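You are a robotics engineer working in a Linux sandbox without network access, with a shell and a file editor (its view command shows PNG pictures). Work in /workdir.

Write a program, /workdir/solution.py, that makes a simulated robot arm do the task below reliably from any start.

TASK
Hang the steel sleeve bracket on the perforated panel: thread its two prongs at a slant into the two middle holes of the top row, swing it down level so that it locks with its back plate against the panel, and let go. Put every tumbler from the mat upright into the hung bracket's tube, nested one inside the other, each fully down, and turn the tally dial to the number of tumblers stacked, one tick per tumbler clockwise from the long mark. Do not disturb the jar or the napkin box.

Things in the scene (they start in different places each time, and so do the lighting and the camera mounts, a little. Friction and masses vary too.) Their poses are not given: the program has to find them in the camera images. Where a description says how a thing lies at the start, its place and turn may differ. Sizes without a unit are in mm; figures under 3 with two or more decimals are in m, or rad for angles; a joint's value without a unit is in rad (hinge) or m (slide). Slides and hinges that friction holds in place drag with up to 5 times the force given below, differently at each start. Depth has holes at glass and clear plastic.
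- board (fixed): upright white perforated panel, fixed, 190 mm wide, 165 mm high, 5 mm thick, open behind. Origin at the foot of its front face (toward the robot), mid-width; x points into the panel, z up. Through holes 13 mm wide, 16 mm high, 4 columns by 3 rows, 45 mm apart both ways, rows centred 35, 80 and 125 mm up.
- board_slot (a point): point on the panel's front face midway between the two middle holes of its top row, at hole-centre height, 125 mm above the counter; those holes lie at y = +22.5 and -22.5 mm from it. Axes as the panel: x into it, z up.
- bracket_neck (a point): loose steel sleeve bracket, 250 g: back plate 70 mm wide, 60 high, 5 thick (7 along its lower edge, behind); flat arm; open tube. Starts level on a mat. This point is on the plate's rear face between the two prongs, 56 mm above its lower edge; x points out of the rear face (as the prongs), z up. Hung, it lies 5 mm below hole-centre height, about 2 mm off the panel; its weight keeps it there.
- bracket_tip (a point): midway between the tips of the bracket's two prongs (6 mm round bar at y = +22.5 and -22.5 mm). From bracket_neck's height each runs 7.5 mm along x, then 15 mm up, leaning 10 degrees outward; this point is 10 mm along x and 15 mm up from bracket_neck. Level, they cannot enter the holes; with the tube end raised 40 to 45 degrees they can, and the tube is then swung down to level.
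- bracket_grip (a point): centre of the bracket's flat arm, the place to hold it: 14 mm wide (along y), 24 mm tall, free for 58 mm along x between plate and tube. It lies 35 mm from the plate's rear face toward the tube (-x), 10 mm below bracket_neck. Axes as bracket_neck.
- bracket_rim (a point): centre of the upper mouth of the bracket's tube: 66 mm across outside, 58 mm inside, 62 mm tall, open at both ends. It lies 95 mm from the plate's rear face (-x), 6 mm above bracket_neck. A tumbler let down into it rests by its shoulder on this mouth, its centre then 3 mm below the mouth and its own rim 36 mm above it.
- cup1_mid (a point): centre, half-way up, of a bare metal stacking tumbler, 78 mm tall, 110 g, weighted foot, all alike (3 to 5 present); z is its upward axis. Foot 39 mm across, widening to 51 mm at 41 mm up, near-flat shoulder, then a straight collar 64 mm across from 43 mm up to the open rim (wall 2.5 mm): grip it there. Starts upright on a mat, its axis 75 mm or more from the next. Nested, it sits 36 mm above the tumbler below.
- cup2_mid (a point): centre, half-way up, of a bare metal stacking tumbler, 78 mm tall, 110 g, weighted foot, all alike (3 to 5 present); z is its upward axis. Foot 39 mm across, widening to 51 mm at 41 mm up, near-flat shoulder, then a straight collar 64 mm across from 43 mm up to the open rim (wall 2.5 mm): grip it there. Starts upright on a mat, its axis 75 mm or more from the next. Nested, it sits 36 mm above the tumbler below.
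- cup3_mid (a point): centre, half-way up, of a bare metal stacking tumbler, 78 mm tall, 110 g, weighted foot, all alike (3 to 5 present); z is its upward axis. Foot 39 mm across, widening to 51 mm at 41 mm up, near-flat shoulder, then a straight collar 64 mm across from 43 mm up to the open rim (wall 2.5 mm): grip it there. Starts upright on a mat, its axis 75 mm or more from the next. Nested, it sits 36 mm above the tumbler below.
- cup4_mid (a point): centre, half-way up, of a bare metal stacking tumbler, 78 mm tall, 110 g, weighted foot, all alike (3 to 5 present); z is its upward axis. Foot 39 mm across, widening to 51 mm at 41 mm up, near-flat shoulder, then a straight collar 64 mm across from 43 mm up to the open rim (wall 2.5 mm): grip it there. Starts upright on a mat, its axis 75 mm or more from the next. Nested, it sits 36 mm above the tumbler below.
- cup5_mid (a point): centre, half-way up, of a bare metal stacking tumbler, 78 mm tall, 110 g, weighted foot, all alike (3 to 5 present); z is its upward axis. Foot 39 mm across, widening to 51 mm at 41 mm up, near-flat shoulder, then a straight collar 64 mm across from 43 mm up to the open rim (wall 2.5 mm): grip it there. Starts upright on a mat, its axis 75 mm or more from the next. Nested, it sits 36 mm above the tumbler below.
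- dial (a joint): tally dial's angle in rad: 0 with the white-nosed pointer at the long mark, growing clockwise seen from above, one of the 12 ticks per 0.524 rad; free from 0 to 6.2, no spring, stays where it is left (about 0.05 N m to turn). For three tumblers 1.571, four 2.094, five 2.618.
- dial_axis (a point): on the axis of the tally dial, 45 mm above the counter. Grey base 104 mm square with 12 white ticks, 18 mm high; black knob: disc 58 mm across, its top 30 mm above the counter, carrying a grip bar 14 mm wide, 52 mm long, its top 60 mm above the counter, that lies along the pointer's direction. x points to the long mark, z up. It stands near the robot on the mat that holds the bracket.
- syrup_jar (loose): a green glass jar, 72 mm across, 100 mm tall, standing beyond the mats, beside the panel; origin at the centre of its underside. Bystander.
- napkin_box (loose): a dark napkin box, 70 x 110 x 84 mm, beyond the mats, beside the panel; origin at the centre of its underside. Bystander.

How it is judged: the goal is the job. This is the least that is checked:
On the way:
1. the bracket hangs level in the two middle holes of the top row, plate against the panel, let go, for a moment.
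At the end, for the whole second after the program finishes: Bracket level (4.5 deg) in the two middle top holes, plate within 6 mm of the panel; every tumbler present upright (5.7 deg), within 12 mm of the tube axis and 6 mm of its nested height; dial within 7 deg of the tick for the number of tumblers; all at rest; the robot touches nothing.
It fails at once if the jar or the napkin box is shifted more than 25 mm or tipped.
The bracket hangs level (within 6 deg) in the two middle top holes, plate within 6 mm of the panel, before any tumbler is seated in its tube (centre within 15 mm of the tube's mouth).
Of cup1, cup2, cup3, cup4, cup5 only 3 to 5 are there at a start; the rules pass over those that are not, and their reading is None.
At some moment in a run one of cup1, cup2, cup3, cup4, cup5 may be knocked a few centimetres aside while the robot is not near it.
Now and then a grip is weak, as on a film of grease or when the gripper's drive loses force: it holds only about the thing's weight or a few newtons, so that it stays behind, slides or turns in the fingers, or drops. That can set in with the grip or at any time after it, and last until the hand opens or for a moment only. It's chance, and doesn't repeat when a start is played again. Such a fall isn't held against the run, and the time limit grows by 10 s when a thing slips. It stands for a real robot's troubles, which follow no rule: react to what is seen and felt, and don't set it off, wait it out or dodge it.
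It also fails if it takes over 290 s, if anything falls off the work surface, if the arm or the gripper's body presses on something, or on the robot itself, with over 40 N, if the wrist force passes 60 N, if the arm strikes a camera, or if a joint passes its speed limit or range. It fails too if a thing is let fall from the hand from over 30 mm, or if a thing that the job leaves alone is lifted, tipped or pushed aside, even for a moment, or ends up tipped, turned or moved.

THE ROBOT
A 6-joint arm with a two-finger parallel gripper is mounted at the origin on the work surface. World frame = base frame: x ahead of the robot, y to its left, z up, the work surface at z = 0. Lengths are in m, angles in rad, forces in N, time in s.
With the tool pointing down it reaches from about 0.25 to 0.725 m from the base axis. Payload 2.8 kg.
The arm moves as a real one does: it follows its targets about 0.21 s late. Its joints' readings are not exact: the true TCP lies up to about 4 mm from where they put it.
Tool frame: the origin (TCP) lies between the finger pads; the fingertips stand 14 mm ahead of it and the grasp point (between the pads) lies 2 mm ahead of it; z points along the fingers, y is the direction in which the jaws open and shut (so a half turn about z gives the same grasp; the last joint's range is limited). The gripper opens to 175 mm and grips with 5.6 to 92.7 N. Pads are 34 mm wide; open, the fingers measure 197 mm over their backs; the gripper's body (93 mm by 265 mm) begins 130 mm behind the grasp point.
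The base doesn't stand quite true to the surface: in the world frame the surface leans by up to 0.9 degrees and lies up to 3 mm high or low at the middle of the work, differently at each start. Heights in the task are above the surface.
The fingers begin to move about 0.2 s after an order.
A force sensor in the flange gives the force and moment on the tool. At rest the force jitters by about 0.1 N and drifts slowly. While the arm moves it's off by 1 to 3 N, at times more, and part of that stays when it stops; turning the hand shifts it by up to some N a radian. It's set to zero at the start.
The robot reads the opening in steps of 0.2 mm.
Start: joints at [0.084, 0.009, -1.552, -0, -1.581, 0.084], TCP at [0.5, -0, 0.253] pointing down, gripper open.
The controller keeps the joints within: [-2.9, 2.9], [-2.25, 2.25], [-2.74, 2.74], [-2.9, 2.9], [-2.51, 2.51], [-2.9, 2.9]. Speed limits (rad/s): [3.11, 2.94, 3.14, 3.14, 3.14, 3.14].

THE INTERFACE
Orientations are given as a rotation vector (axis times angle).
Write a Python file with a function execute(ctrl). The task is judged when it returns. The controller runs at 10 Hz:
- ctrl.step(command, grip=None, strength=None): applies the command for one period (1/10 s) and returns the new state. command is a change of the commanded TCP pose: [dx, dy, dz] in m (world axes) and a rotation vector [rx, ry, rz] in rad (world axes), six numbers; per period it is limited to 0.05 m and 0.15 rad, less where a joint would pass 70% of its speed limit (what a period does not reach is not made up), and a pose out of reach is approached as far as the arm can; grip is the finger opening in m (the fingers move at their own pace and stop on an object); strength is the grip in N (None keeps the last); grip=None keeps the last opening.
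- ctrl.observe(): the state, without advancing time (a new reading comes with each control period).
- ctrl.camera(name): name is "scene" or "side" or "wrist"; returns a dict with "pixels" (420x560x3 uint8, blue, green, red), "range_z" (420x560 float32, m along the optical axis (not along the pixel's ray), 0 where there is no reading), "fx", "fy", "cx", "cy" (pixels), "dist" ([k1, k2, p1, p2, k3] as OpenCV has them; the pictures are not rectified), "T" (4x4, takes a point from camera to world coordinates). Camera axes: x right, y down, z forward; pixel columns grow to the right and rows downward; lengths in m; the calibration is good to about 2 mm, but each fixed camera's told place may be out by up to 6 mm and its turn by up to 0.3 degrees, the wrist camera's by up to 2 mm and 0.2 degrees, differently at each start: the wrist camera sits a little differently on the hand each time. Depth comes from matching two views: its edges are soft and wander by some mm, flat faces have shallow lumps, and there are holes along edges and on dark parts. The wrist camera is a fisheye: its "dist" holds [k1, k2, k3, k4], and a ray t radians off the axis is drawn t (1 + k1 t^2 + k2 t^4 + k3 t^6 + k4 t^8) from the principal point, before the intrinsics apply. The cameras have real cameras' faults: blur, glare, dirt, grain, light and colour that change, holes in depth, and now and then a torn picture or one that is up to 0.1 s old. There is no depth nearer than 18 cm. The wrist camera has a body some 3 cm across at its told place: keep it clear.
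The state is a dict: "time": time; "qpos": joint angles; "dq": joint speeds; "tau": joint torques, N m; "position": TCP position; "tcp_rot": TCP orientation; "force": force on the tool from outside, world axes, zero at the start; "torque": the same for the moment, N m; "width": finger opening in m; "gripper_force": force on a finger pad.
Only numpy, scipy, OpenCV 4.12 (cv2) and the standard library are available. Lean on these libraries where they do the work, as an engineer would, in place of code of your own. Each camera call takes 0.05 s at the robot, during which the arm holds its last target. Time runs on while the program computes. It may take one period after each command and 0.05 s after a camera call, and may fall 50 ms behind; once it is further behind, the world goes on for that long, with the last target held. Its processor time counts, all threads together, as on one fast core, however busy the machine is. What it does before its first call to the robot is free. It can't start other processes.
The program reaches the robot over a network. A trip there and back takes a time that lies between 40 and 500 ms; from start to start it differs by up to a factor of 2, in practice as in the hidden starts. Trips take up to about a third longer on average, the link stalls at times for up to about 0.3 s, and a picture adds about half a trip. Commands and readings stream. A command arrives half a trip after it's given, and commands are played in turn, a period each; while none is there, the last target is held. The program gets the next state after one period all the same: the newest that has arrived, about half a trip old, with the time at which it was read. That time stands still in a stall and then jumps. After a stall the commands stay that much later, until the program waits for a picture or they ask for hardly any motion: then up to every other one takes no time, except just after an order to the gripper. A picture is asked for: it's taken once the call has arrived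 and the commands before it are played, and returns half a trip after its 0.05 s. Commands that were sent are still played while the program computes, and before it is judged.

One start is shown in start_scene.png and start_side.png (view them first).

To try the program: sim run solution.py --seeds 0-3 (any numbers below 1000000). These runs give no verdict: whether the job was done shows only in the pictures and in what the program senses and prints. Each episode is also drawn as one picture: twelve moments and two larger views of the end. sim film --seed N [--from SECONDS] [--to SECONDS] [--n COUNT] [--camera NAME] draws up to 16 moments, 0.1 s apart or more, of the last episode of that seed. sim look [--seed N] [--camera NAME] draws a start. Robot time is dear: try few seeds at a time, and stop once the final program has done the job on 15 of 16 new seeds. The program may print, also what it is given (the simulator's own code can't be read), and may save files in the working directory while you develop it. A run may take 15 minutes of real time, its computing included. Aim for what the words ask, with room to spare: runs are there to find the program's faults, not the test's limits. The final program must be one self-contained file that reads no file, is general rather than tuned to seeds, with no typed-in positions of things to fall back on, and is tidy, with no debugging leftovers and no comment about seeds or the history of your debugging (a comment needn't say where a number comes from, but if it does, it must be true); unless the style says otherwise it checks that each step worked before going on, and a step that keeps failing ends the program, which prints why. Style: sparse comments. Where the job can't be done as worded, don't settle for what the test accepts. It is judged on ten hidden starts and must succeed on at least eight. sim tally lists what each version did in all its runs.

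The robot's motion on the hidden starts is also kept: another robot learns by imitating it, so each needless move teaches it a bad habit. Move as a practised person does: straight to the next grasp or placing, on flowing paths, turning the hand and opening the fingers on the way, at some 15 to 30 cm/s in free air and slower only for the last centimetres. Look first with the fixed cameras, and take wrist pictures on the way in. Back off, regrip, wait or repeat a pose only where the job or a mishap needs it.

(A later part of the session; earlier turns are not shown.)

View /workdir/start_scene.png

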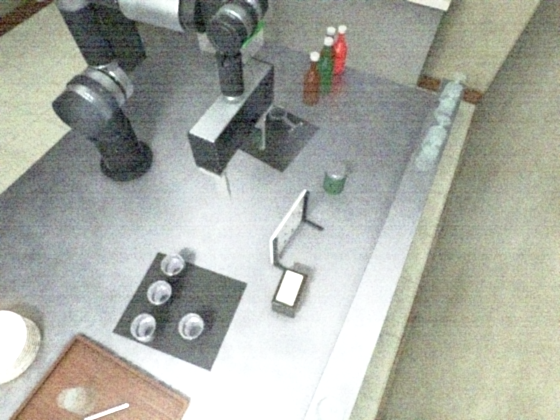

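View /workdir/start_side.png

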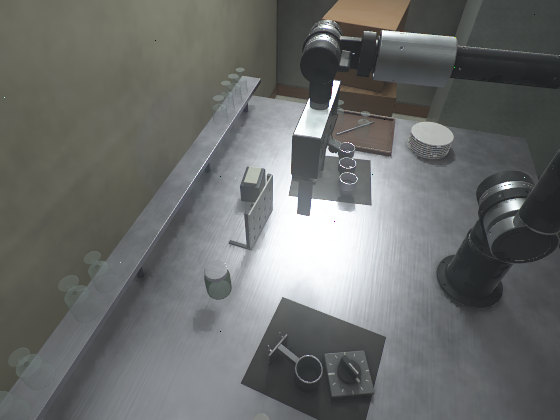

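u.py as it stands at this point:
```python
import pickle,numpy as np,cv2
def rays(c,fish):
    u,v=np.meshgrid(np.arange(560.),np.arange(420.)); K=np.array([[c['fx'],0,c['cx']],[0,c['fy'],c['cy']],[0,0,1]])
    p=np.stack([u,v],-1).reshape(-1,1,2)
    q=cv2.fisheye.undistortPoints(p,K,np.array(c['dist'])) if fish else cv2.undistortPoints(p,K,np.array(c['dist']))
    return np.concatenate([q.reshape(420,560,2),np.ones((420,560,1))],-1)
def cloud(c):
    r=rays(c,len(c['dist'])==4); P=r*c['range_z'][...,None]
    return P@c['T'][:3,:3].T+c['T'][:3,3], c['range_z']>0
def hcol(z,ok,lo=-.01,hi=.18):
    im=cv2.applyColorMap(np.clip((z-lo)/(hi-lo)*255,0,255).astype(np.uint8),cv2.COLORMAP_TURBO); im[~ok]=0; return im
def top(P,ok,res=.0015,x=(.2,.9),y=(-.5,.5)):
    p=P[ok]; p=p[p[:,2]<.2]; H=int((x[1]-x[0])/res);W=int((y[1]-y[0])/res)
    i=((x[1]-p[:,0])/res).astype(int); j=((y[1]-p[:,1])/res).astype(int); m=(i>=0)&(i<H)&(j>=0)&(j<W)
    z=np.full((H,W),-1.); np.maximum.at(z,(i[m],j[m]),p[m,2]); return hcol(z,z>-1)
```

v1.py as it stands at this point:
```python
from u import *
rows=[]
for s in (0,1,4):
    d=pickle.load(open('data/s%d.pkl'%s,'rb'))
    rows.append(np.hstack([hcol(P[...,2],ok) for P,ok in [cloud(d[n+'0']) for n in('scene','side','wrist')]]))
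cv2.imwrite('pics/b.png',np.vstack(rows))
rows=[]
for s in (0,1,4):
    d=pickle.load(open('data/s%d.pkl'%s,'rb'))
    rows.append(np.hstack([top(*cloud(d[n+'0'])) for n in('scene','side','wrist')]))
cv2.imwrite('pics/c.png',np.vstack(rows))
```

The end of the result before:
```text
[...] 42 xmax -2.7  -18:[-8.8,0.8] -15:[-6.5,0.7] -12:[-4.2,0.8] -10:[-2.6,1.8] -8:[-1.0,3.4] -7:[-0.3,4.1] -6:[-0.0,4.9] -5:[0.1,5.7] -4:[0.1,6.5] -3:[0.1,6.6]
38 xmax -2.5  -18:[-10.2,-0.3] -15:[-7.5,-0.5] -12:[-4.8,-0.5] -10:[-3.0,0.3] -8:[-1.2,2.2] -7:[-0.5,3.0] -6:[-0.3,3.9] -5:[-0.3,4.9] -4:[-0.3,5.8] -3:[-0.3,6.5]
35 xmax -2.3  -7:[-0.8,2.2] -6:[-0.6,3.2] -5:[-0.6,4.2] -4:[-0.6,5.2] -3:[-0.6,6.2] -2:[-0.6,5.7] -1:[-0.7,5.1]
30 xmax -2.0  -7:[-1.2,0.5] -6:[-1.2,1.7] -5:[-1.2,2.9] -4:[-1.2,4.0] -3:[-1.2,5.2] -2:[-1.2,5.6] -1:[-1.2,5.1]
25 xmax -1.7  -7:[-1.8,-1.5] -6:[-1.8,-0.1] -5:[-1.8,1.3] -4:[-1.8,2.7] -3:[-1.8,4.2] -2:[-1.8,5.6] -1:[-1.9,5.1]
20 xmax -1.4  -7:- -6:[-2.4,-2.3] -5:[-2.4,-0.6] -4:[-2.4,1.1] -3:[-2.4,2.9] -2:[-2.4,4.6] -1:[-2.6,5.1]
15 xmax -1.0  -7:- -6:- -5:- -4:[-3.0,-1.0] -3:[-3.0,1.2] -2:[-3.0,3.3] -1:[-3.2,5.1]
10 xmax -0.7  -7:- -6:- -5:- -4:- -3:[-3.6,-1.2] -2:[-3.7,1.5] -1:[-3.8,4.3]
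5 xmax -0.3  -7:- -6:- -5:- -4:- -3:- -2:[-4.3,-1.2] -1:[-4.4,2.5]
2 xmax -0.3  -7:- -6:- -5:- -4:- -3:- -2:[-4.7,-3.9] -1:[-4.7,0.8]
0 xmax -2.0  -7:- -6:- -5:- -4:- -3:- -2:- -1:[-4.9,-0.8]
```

```bash
cd /workdir; cat > base.py <<'E'
"""Hang the sleeve bracket, nest the tumblers in it and set the tally dial.

Poses are (x, y, z, yaw, pitch) in the counter frame: the world frame levelled to the
counter, with z = 0 on it. Positive pitch tips the thing's x axis down.
"""
import cv2
import numpy as np
from scipy import ndimage
from scipy.optimize import least_squares
from scipy.spatial.transform import Rotation

cv2.setNumThreads(1)

DT = 0.1
DOWN = np.diag([1.0, -1.0, -1.0])
CELL = 0.003
AREA_LO, AREA_HI = np.array([0.18, -0.50]), np.array([0.86, 0.50])
RING_R = 0.031


class Failure(Exception):
    pass


def wrap(angle, period=2 * np.pi):
    return (angle + period / 2) % period - period / 2


def heading(yaw):
    return np.array([np.cos(yaw), np.sin(yaw)])


def turn(yaw, pitch=0.0, roll=0.0):
    return Rotation.from_euler("ZYX", [yaw, pitch, roll]).as_matrix()


def frame(position, rotation):
    T = np.eye(4)
    T[:3, :3], T[:3, 3] = rotation, position
    return T


def apply(T, points):
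    return points @ T[:3, :3].T + T[:3, 3]


def local(T, points):
    return (points - T[:3, 3]) @ T[:3, :3]


def fit_plane(points):
    """Robust z = a x + b y + c."""
    A = np.c_[points[:, :2], np.ones(len(points))]
    keep = np.abs(points[:, 2] - np.median(points[:, 2])) < 0.015
    for _ in range(4):
        plane = np.linalg.lstsq(A[keep], points[keep, 2], rcond=None)[0]
        off = np.abs(points[:, 2] - A @ plane)
        keep = off < 3.5 * np.median(off[keep]) + 1e-4
    return plane


def in_area(points):
    return np.all((points[:, :2] > AREA_LO) & (points[:, :2] < AREA_HI), axis=1)


def counter_plane(points):
    low = points[in_area(points) & (np.abs(points[:, 2]) < 0.03)]
    if len(low) < 500:
        return None
    return fit_plane(low[::max(1, len(low) // 4000)])


class View:
    """One picture, with its depth as a point cloud in the counter frame."""
    rays = {}

    def __init__(self, name, shot, to_counter):
        self.K = np.array([[shot["fx"], 0, shot["cx"]], [0, shot["fy"], shot["cy"]], [0, 0, 1]])
        self.dist = np.asarray(shot["dist"], float)
        self.lens = cv2.fisheye if name == "wrist" else cv2
        self.T = to_counter @ shot["T"]
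        self.grey = cv2.cvtColor(shot["pixels"], cv2.COLOR_BGR2GRAY).astype(np.float32)
        self.depth = shot["range_z"]
        if name not in View.rays:
            rows, cols = self.depth.shape
            grid = np.mgrid[:rows, :cols][::-1].reshape(2, -1).T.astype(np.float32)
            flat = self.lens.undistortPoints(grid[:, None].copy(), self.K, self.dist)[:, 0]
            View.rays[name] = np.c_[flat, np.ones(len(flat))].reshape(rows, cols, 3)
        self.ray = View.rays[name]
        seen = (self.depth > 0) & (self.depth < 2)
        self.points = apply(self.T, self.ray[seen] * self.depth[seen][:, None])

    def level(self):
        """The cloud over the work area, with heights from the counter as this view sees it."""
        points = self.points[in_area(self.points)]
        plane = counter_plane(points)
        if plane is not None:
            points[:, 2] -= points[:, :2] @ plane[:2] + plane[2]
        return points

    def project(self, points):
        cam = local(self.T, points.reshape(-1, 3))[:, None]
        pixels = self.lens.projectPoints(cam, np.zeros(3), np.zeros(3), self.K, self.dist)[0]
        return pixels.reshape(*points.shape[:-1], 2)

    def sample(self, image, points):
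        pixels = self.project(points)
        return ndimage.map_coordinates(image, [pixels[..., 1], pixels[..., 0]], order=1, mode="nearest")


def occupancy(points, low, high):
    band = points[(points[:, 2] > low) & (points[:, 2] < high)]
    grid = np.zeros(np.ceil((AREA_HI - AREA_LO) / CELL).astype(int) + 1, np.float32)
    grid[tuple(((band[:, :2] - AREA_LO) / CELL).astype(int).T)] = 1
    return grid


def cell_centre(index):
    return AREA_LO + (np.asarray(index) + 0.5) * CELL


def annulus(inner, outer):
    n = int(outer / CELL) + 1
    r = np.hypot(*np.mgrid[-n:n + 1, -n:n + 1]) * CELL
    mask = ((r >= inner) & (r <= outer)).astype(np.float32)
    return mask / mask.sum()


def fit_ring(points, centre, low, high):
    """Centre, top height and share of the circle seen, of an upright ring near `centre`."""
    band = points[(points[:, 2] > low) & (points[:, 2] < high)]
    band = band[np.linalg.norm(band[:, :2] - centre, axis=1) < RING_R + 0.014]
    if len(band) < 20:
        return centre, 0.0, 0.0

    def off(c):
        return np.linalg.norm(band[:, :2] - c, axis=1) - RING_R

    centre = least_squares(off, centre, loss="cauchy", f_scale=0.002, x_scale=0.01, max_nfev=15).x
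    ring = band[np.abs(off(centre)) < 0.005]
    if len(ring) < 20:
        return centre, 0.0, 0.0
    sector = ((np.arctan2(*(ring[:, :2] - centre).T) + np.pi) / (2 * np.pi) * 24).astype(int)
    tops = ndimage.maximum(ring[:, 2], sector, np.unique(sector))
    return centre, float(np.median(tops)), len(tops) / 24


def find_rings(points):
    """Open-topped rings standing on the counter, as (centre, top, share seen)."""
    band = occupancy(points, 0.046, 0.09)
    wall = cv2.filter2D(cv2.dilate(band, np.ones((2, 2))), -1, annulus(0.028, 0.034))
    score = wall - 2 * cv2.filter2D(band, -1, annulus(0, 0.021))
    peaks = np.argwhere((score == ndimage.maximum_filter(score, 25)) & (score > 0.35))
    tall = points[(points[:, 2] > 0.046) & (points[:, 2] < 0.19)]
    rings = []
    for peak in peaks:
        centre, top, share = fit_ring(tall, cell_centre(peak), 0.046, 0.09)
        fresh = all(np.linalg.norm(centre - ring[0]) > 0.045 for ring in rings)
        if share > 0.55 and top > 0.05 and fresh:
            rings.append((centre, top, share))
    return rings


def find_arm(points, centre):
    """How much of a bracket's arm and plate adjoins the ring at `centre`, and its yaw."""
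    band = cv2.dilate(occupancy(points, 0.04, 0.068), np.ones((2, 2)))
    yaws = np.radians(np.arange(0, 360, 2.0))

    def filled(spots):
        xy = np.asarray(spots) @ [1, 1j] * np.exp(1j * yaws)[:, None]
        index = (np.stack([xy.real, xy.imag], -1) + centre - AREA_LO) / CELL
        return ndimage.map_coordinates(band, np.moveaxis(index, -1, 0), order=1).mean(1)

    along = np.linspace(0.04, 0.086, 12)
    arm = filled([(x, y) for x in along for y in (-0.004, 0, 0.004)])
    plate = filled([(0.0925, y) for y in np.linspace(-0.03, 0.03, 11)])
    beside = filled([(x, y) for x in along[:-2] for y in (-0.022, 0.022)])
    score = 0.7 * arm + 0.3 * plate - beside
    return score.max(), yaws[score.argmax()]


def find_panel(points):
    """Foot of the panel's front face and its yaw, roughly."""
    band = cv2.dilate(occupancy(points, 0.115, 0.175), np.ones((3, 3)))
    labels, count = ndimage.label(band)
    best = None
    for label in range(1, count + 1):
        cells = cell_centre(np.argwhere(labels == label))
        if len(cells) < 100:
            continue
        box = cv2.boxPoints(cv2.minAreaRect(cells.astype(np.float32) * 1000)) / 1000
        short, long = sorted([box[1] - box[0], box[2] - box[1]], key=np.linalg.norm)
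        misfit = abs(np.linalg.norm(long) - 0.2) + abs(np.linalg.norm(short) - 0.02)
        if misfit < 0.06 and (best is None or misfit < best[0]):
            centre = box.mean(0)
            yaw = np.arctan2(centre[1], centre[0])
            yaw += wrap(np.arctan2(long[0], -long[1]) - yaw, np.pi)
            best = misfit, centre - 0.006 * heading(yaw), yaw
    return best and best[1:]


def find_dial(points, near):
    """Score and centre of the dial's low square base with its bar."""
    base = cv2.dilate(occupancy(points, 0.011, 0.036), np.ones((2, 2)))
    bar = cv2.dilate(occupancy(points, 0.046, 0.068), np.ones((2, 2)))
    score = cv2.filter2D(base, -1, annulus(0.02, 0.052))
    score += np.minimum(cv2.filter2D(bar, -1, annulus(0, 0.018)), 0.5)
    away = np.linalg.norm(cell_centre(np.moveaxis(np.indices(score.shape), 0, -1)) - near, axis=-1)
    score[(away < 0.07) | (away > 0.25)] = 0
    return score.max(), cell_centre(np.unravel_index(score.argmax(), score.shape))


def survey(clouds):
    """Rough places of everything, from levelled clouds given in order of trust."""
    rings = []
    for rank, points in enumerate(clouds):
        for centre, top, share in find_rings(points):
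            arm, yaw = find_arm(points, centre)
            rings.append(dict(centre=centre, top=top, arm=arm, yaw=yaw, trust=share - 0.08 * rank))
    things = []
    for ring in sorted(rings, key=lambda ring: -ring["trust"]):
        if all(np.linalg.norm(ring["centre"] - thing["centre"]) > 0.045 for thing in things):
            things.append(ring)
    tubes = [ring for ring in rings if ring["top"] < 0.07 and ring["arm"] > 0.5]
    bracket = max(tubes, key=lambda ring: ring["arm"] + ring["trust"], default=None)
    cups = [thing["centre"] for thing in things if thing["top"] > 0.066
            and (bracket is None or np.linalg.norm(thing["centre"] - bracket["centre"]) > 0.045)]
    return bracket, cups, rings
E
cat > t1.py <<'E'
from base import *
import pickle,time
for s in range(6):
    d=pickle.load(open('data/s%d.pkl'%s,'rb')); t=time.process_time()
    cl=[View(n,d[n+'0'],np.eye(4)).level() for n in('wrist','scene','side')]
    t1=time.process_time()
    b,c,r=survey(cl); print(s,'t',t1-t,time.process_time()-t1)
    print(' b',b); print(' c',np.round(c,3).tolist())
    print('  ',[(round(x['top']*1e3),round(float(x['arm']),2),round(x['trust'],2)) for x in r])
    print(' p',[find_panel(p) for p in cl]); print(' d',[find_dial(p,b['centre']) for p in cl])
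E
OMP_NUM_THREADS=1 python3 t1.py | sed 's/np.float..//g;s/array//g'
```

```text
0 t 0.13153578699999996 0.11054123100000002
 b {'centre': ([0.38015133, 0.30169761]), 'top': 0.05825970299237514, 'arm': (0.99458206), 'yaw': (0.13962634015954636), 'trust': 0.84}
 c [[0.54, -0.219], [0.566, -0.308], [0.407, -0.217], [0.43, -0.311], [0.679, 0.182], [0.783, -0.285]]
   [(60, 1.0, 0.75), (75, 0.09, 0.79), (59, 0.57, 0.58), (75, 0.32, 1.0), (76, 0.24, 1.0), (89, 0.09, 0.79), (69, 0.21, 0.92), (67, 0.29, 0.92), (69, 0.28, 0.92), (66, 0.25, 0.92), (88, 0.08, 0.63), (58, 0.99, 0.84), (72, 0.26, 0.8), (71, 0.25, 0.8), (88, 0.06, 0.42), (79, 0.24, 0.55)]
 p [(([ 0.6390763 , -0.10271972], dtype=float32), (-0.07130773)), (([ 0.6288524 , -0.07625452], dtype=float32), (-0.08599414)), (([ 0.63392687, -0.08938309], dtype=float32), (-0.079198584))]
 d [((0.7192118), ([0.4485, 0.3175])), ((0.6748768), ([0.4545, 0.3235])), ((1.4495074), ([0.3045, 0.3775]))]
1 t 0.06611819800000007 0.12730916800000003
 b {'centre': ([0.50664981, 0.22182999]), 'top': 0.06099691154510922, 'arm': (1.0), 'yaw': (0.17453292519943295), 'trust': 1.0}
 c [[0.47, -0.277], [0.483, -0.359], [0.604, -0.214], [0.469, -0.187], [0.708, 0.185]]
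   [(76, 0.19, 0.75), (75, 0.4, 1.0), (75, 0.34, 1.0), (61, 1.0, 1.0), (59, 0.72, 0.58), (76, 0.07, 1.0), (89, 0.09, 0.71), (69, 0.53, 0.92), (69, 0.37, 0.92), (70, 0.42, 0.92), (56, 0.92, 0.88), (68, 0.12, 0.92), (87, 0.08, 0.59), (69, 0.31, 0.84), (72, 0.28, 0.84), (71, 0.26, 0.51), (56, 0.98, 0.84), (59, 0.69, 0.42), (86, 0.08, 0.46)]
 p [(([ 0.7124039 , -0.07668634], dtype=float32), (-0.034469157)), (([ 0.7079509 , -0.06286497], dtype=float32), (-0.07006082)), (([ 0.70759153, -0.07023451], dtype=float32), (-0.0700604))]
 d [((1.2980295), ([0.4215, 0.2815])), ((0.7278325), ([0.5805, 0.2455])), ((1.4482758), ([0.4185, 0.2695]))]
2 t 0.07130111100000003 0.180701287
 b {'centre': ([0.52425941, 0.2037101 ]), 'top': 0.061024631014476256, 'arm': (0.995178), 'yaw': (0.03490658503988659), 'trust': 1.0}
 c [[0.458, -0.277], [0.481, -0.374], [0.585, -0.313], [0.585, -0.224], [0.465, -0.185], [0.723, -0.261], [0.725, 0.18]]
   [(76, 0.33, 1.0), (76, 0.31, 0.75), (75, 0.27, 1.0), (61, 1.0, 1.0), (75, 0.36, 1.0), (75, 0.26, 1.0), (60, 0.76, 0.62), (89, 0.1, 0.62), (69, 0.29, 0.92), (68, 0.42, 0.92), (69, 0.26, 0.92), (56, 0.96, 0.84), (56, 0.53, 0.5), (66, 0.28, 0.92), (69, 0.42, 0.92), (71, 0.35, 0.76), (71, 0.45, 0.8), (69, 0.29, 0.55), (58, 0.98, 0.84), (58, 0.59, 0.42), (76, 0.29, 0.63), (88, 0.07, 0.46)]
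 p [(([ 0.555, -0.035], dtype=float32), (-1.2665987e-07)), (([ 0.54730093, -0.02630845], dtype=float32), (0.016947966)), None]
 d [((1.4384236), ([0.4605, 0.2875])), ((1.2216749), ([0.4575, 0.3025])), ((1.4507389), ([0.4635, 0.2935]))]
3 t 0.069105521 0.1237485020000002
 b {'centre': ([0.51692514, 0.20907753]), 'top': 0.06116094220800718, 'arm': (1.0), 'yaw': (0.0), 'trust': 1.0}
 c [[0.467, -0.452], [0.485, -0.358], [0.508, -0.273], [0.618, -0.331], [0.704, 0.215], [0.772, -0.286], [0.451, -0.403]]
   [(74, 0.18, 1.0), (75, 0.33, 1.0), (75, 0.31, 1.0), (61, 1.0, 1.0), (59, 0.73, 0.58), (75, 0.19, 0.96), (89, 0.29, 0.67), (69, 0.23, 0.92), (68, 0.33, 0.92), (68, 0.4, 0.92), (58, 0.93, 0.92), (55, 0.65, 0.5), (69, 0.19, 0.92), (72, 0.47, 0.42), (71, 0.29, 0.55), (71, 0.43, 0.71), (69, 0.4, 0.67), (57, 0.97, 0.84), (60, 0.63, 0.46), (89, 0.27, 0.42), (78, 0.32, 0.63)]
 p [(([ 0.6468265 , -0.04552513], dtype=float32), (-0.07677158)), (([ 0.63733906, -0.03121029], dtype=float32), (-0.08599378)), (([ 0.6435789 , -0.04151052], dtype=float32), (-0.1325515))]
 d [((1.3940886), ([0.4425, 0.2665])), ((0.9816288), ([0.4395, 0.2545])), ((1.432266), ([0.4305, 0.2635]))]
4 t 0.05120680500000008 0.10078782299999989
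 b {'centre': ([ 0.4843862 , -0.18020788]), 'top': 0.05713204350596007, 'arm': (0.97706634), 'yaw': (0.8028514559173916), 'trust': 0.92}
 c [[0.513, 0.213], [0.531, 0.12], [0.391, 0.153], [0.708, 0.231]]
   [(61, 1.0, 0.88), (75, 0.24, 1.0), (60, 0.64, 0.58), (76, 0.23, 1.0), (59, 0.69, 0.58), (90, 0.04, 0.58), (68, 0.12, 0.92), (57, 0.98, 0.92), (70, 0.27, 0.92), (69, 0.37, 0.92), (88, 0.07, 0.71), (71, 0.1, 0.84), (56, 0.25, 0.46), (69, 0.44, 0.84), (69, 0.35, 0.84), (88, 0.13, 0.46)]
 p [(([ 0.6847968 , -0.06909981], dtype=float32), (-0.0596304)), (([ 0.67235494, -0.05329636], dtype=float32), (-0.11809188)), (([ 0.6832503 , -0.06382146], dtype=float32), (-0.14189695))]
 d [((1.2192118), ([ 0.3855, -0.1685])), ((1.4224138), ([ 0.3825, -0.1745])), ((1.3620689), ([ 0.3885, -0.1685]))]
5 t 0.06018539399999989 0.11525310000000011
 b {'centre': ([0.50857811, 0.14037219]), 'top': 0.06185617145773177, 'arm': (1.0), 'yaw': (0.0), 'trust': 1.0}
 c [[0.497, -0.258], [0.514, -0.434], [0.616, -0.29], [0.736, -0.204], [0.685, 0.198]]
   [(75, 0.13, 1.0), (62, 1.0, 1.0), (74, 0.07, 1.0), (60, 0.7, 0.58), (76, 0.19, 1.0), (69, 0.35, 0.92), (55, 0.97, 0.88), (69, 0.09, 0.92), (68, 0.23, 0.92), (88, 0.2, 0.67), (70, 0.2, 0.63), (58, 0.97, 0.84), (58, 0.69, 0.42), (84, 0.23, 0.71)]
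 p [(([ 0.71521676, -0.03920278], dtype=float32), (-0.16514859)), (([ 0.7008843 , -0.03097778], dtype=float32), (-0.11809187)), (([ 0.7082517 , -0.03650424], dtype=float32), (-0.11242679))]
 d [((0.68693227), ([0.4245, 0.2245])), ((1.3423645), ([0.4155, 0.1975])), ((1.4495074), ([0.4185, 0.2125]))]
```

```bash
cd /workdir; python3 - <<'E'
s=open('base.py').read()
s=s.replace("np.array([0.18, -0.50]), np.array([0.86, 0.50])","np.array([0.18, -0.56]), np.array([0.86, 0.56])")
s=s.replace("""    score = wall - 2 * cv2.filter2D(band, -1, annulus(0, 0.021))
""","""    score = wall - 2 * cv2.filter2D(occupancy(points, 0.052, 0.13), -1, annulus(0, 0.022))
""")
s=s.replace("""    for peak in peaks:
""","""    for peak in sorted(peaks, key=lambda peak: -score[tuple(peak)]):
""")
s=s.replace("ring[0]) > 0.045 for","ring[0]) > 0.06 for").replace("""thing["centre"]) > 0.045 for""","""thing["centre"]) > 0.058 for""")
s=s.replace("if share > 0.55 and top > 0.05 and fresh","if share > 0.55 and 0.05 < top < 0.083 and fresh")
open('base.py','w').write(s)
E
OMP_NUM_THREADS=1 python3 t1.py | sed 's/np.float..//g;s/array//g' | grep -E '^ c|^  '
cat > logw.py <<'E'

# ---- development logging ----
import pickle as _pk, time as _tm, traceback as _tb
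_execute = execute
class _Log:
    def __init__(s,c): s.c=c; s.ev=[]; s.Unreachable=c.Unreachable
    def observe(s): return s.c.observe()
    def step(s,cmd,grip=None,strength=None):
        r=s.c.step(cmd,grip=grip,strength=strength); s.ev.append(('step',np.array(cmd),grip,strength,r)); return r
    def camera(s,n):
        r=s.c.camera(n); s.ev.append(('cam',n,r,s.c.observe())); return r
NOTES=[]
def execute(ctrl):
    L=_Log(ctrl); NOTES.clear(); globals()['LOG']=L
    try: _execute(L)
    except Exception: _tb.print_exc(file=__import__('sys').stdout)
    key='%.5f'%[e for e in L.ev if e[0]=='cam' and e[1]=='scene'][0][2]['T'][0,3]
    _pk.dump(L.ev,open('data/run_%s.pkl'%key,'wb')); print('log',key)
E
cat > ex1.py <<'E'
class Arm:
    def __init__(self, ctrl):
        self.ctrl=ctrl; self.state=ctrl.observe()
        self.p=self.state['position'].copy(); self.R=Rotation.from_rotvec(self.state['tcp_rot']).as_matrix()
        self.pose=np.r_[self.p,0,0]; self.W=np.eye(4)
    def send(self,pose,grip=None,strength=None):
        T=self.W@frame(pose[:3],turn(*pose[3:])@DOWN)
        cmd=np.r_[T[:3,3]-self.p,Rotation.from_matrix(T[:3,:3]@self.R.T).as_rotvec()]
        self.p,self.R,self.pose=T[:3,3],T[:3,:3],np.array(pose)
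        self.state=self.ctrl.step(cmd,grip=grip,strength=strength)
    def move(self,pose,v=.25,grip=None):
        a=self.pose; d=np.array(pose)-a
        n=int(max(np.linalg.norm(d[:3])/v,np.linalg.norm(d[3:])/.7)*1.5/DT)+2
        for i in range(1,n+1):
            u=i/n; self.send(a+d*(3*u*u-2*u**3),grip)
    def hold(self,n,grip=None,strength=None):
        for i in range(n): self.send(self.pose,grip,strength)
def execute(ctrl):
    sh={n:ctrl.camera(n) for n in('wrist','scene','side')}
    pl=counter_plane(View('wrist',sh['wrist'],np.eye(4)).points)
    W=frame([0,0,pl[2]],Rotation.from_rotvec([pl[1],-pl[0],0]).as_matrix()); C=np.linalg.inv(W)
    cl=[View(n,sh[n],C).level() for n in sh]
    b,cups,_=survey(cl); pc,py=find_panel(cl[0]); dial=max((find_dial(p,b['centre']) for p in cl),key=lambda d:d[0])[1]
    arm=Arm(ctrl); arm.W=W; arm.pose[:3]=apply(C,arm.p)
    al=np.radians(29)
    def look():
        arm.hold(4); return View('wrist',ctrl.camera('wrist'),C)
    arm.move([*(dial-[.04,0]),.15,0,0],grip=.06); look()
    arm.move([*dial,.10,0,0],grip=.06); look()
    g=np.r_[b['centre']+.064*heading(b['yaw']),.05]; ax=turn(b['yaw'],-al)@[0,0,-1]
    arm.move([*(g-ax*.09),b['yaw'],-al],grip=.05); v=look()
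    P=v.level(); c,top,sh_=fit_ring(P,b['centre'],.046,.09); sc,yaw=find_arm(P,c); print(b,c,top,sh_,sc,yaw)
    g=np.r_[c+.064*heading(yaw),.05]; ax=turn(yaw,-al)@[0,0,-1]
    arm.move([*(g-ax*.04),yaw,-al]); look()
    arm.move([*g,yaw,-al],v=.08); look()
    arm.hold(12,0.0,60); look()
    arm.move(arm.pose+[0,0,.09,0,0]); look()
    for d,z,p in((.13,.15,0),(.09,.14,0),(.08,.14,20),(.07,.14,44)):
        arm.move([*(pc-d*heading(py)),z,py,np.radians(p)-al]); look()
    arm.move([*(pc-.1*heading(py)),.15,py,-al])
    arm.move([*g[:2],.14,yaw,-al]); arm.move([*g,yaw,-al],v=.08); arm.hold(10,.05); arm.move([*(g-ax*.09),yaw,-al])
    arm.move([.45,0,.25,0,0]); arm.move([*cups[0],.16,0,0],grip=.085); look(); arm.move([*cups[0],.11,0,0]); look()
E
cat base.py ex1.py logw.py > dev.py; sim run dev.py --seeds 3-4
```

```text
 c [[0.54, -0.219], [0.566, -0.308], [0.407, -0.217], [0.43, -0.311], [0.784, -0.286]]
   [(75, 0.32, 1.0), (76, 0.24, 1.0), (60, 1.0, 0.75), (75, 0.09, 0.79), (59, 0.57, 0.58), (66, 0.25, 0.92), (69, 0.22, 0.92), (67, 0.32, 0.92), (69, 0.28, 0.92), (58, 0.99, 0.84), (72, 0.26, 0.8), (71, 0.24, 0.8), (78, 0.21, 0.51)]
 c [[0.604, -0.214], [0.483, -0.359], [0.47, -0.277], [0.469, -0.187]]
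   [(61, 1.0, 1.0), (76, 0.07, 1.0), (75, 0.34, 1.0), (75, 0.4, 1.0), (76, 0.19, 0.75), (59, 0.72, 0.58), (69, 0.37, 0.92), (68, 0.12, 0.92), (69, 0.43, 0.92), (57, 0.92, 0.88), (69, 0.53, 0.92), (56, 0.98, 0.84), (69, 0.31, 0.84), (72, 0.28, 0.84), (59, 0.69, 0.42), (71, 0.26, 0.51)]
 c [[0.585, -0.224], [0.585, -0.313], [0.481, -0.374], [0.458, -0.277], [0.465, -0.185], [0.723, -0.262]]
   [(61, 1.0, 1.0), (75, 0.26, 1.0), (75, 0.36, 1.0), (75, 0.27, 1.0), (76, 0.33, 1.0), (76, 0.31, 0.75), (60, 0.77, 0.58), (68, 0.42, 0.92), (69, 0.26, 0.92), (69, 0.42, 0.92), (69, 0.29, 0.92), (66, 0.28, 0.92), (55, 0.96, 0.84), (56, 0.54, 0.5), (58, 0.98, 0.84), (71, 0.45, 0.8), (72, 0.35, 0.76), (58, 0.58, 0.42), (76, 0.28, 0.63), (69, 0.29, 0.55)]
 c [[0.508, -0.273], [0.485, -0.358], [0.467, -0.452], [0.618, -0.331]]
   [(61, 1.0, 1.0), (75, 0.31, 1.0), (75, 0.33, 1.0), (75, 0.19, 0.96), (74, 0.18, 1.0), (59, 0.69, 0.58), (68, 0.4, 0.92), (69, 0.19, 0.92), (69, 0.23, 0.92), (68, 0.33, 0.92), (57, 0.93, 0.92), (55, 0.62, 0.5), (57, 0.97, 0.84), (71, 0.43, 0.71), (60, 0.63, 0.46), (68, 0.41, 0.67), (71, 0.29, 0.55)]
 c [[0.513, 0.213], [0.531, 0.12], [0.391, 0.153]]
   [(75, 0.24, 1.0), (76, 0.23, 1.0), (61, 1.0, 0.88), (60, 0.64, 0.58), (57, 0.98, 0.92), (69, 0.37, 0.92), (68, 0.12, 0.92), (70, 0.27, 0.92), (60, 0.7, 0.5), (71, 0.1, 0.84), (69, 0.35, 0.84), (69, 0.44, 0.84), (56, 0.25, 0.46)]
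 c [[0.616, -0.29], [0.497, -0.258], [0.514, -0.434]]
   [(62, 1.0, 1.0), (76, 0.19, 1.0), (75, 0.13, 1.0), (74, 0.07, 1.0), (60, 0.7, 0.58), (68, 0.23, 0.92), (69, 0.09, 0.92), (69, 0.35, 0.92), (55, 0.97, 0.88), (58, 0.97, 0.84), (70, 0.2, 0.63), (58, 0.69, 0.42)]
seed 3: ran (31.72 s, 0.28 s of it while the program computed)
  peaks (forces smoothed over 0.04 s; joint_speed as a share of its limit): {'wrist_N': 4.25, 'joint_speed': 0.27}
  printed:
    {'centre': array([0.51770881, 0.20937651]), 'top': 0.06096419157450804, 'arm': np.float32(1.0), 'yaw': np.float64(0.03490658503988659), 'trust': 1.0} [0.51483118 0.21219196] 0.06227620821693748 0.75 1.0 0.0
    log 0.83788
seed 4: ran (32.98 s, 0.22 s of it while the program computed)
  peaks (forces smoothed over 0.04 s; joint_speed as a share of its limit): {'wrist_N': 4.19, 'joint_speed': 0.4}
  printed:
    {'centre': array([ 0.48984194, -0.17923609]), 'top': 0.060981390689988556, 'arm': np.float32(1.0), 'yaw': np.float64(0.7330382858376184), 'trust': 0.875} [ 0.48794357 -0.18271944] 0.06255546556567303 0.75 1.0 0.7330382858376184
    log 0.86068
seed 3 drawn, picture: /workdir/pics/film_8_3.png
seed 4 drawn, picture: /workdir/pics/film_8_4.png
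2 run
```

View /workdir/pics/film_8_3.png

```bash
cd /workdir; cat > v3.py <<'E'
from u import *
import sys
ev=pickle.load(open(sys.argv[1],'rb'))
cs=[e[2] for e in ev if e[0]=='cam' and e[1]=='wrist'][1:]
ims=[c['pixels'][:300] for c in cs]
while len(ims)%3: ims.append(ims[0]*0)
cv2.imwrite('pics/w.png',np.vstack([np.hstack(ims[i:i+3]) for i in range(0,len(ims),3)]))
ims=[hcol(P[...,2],ok,0,.2)[:300] for P,ok in map(cloud,cs)]
while len(ims)%3: ims.append(ims[0]*0)
cv2.imwrite('pics/wd.png',np.vstack([np.hstack(ims[i:i+3]) for i in range(0,len(ims),3)]))
E
python3 v3.py data/run_0.83788.pkl
```

View /workdir/pics/w.png

View /workdir/pics/wd.png

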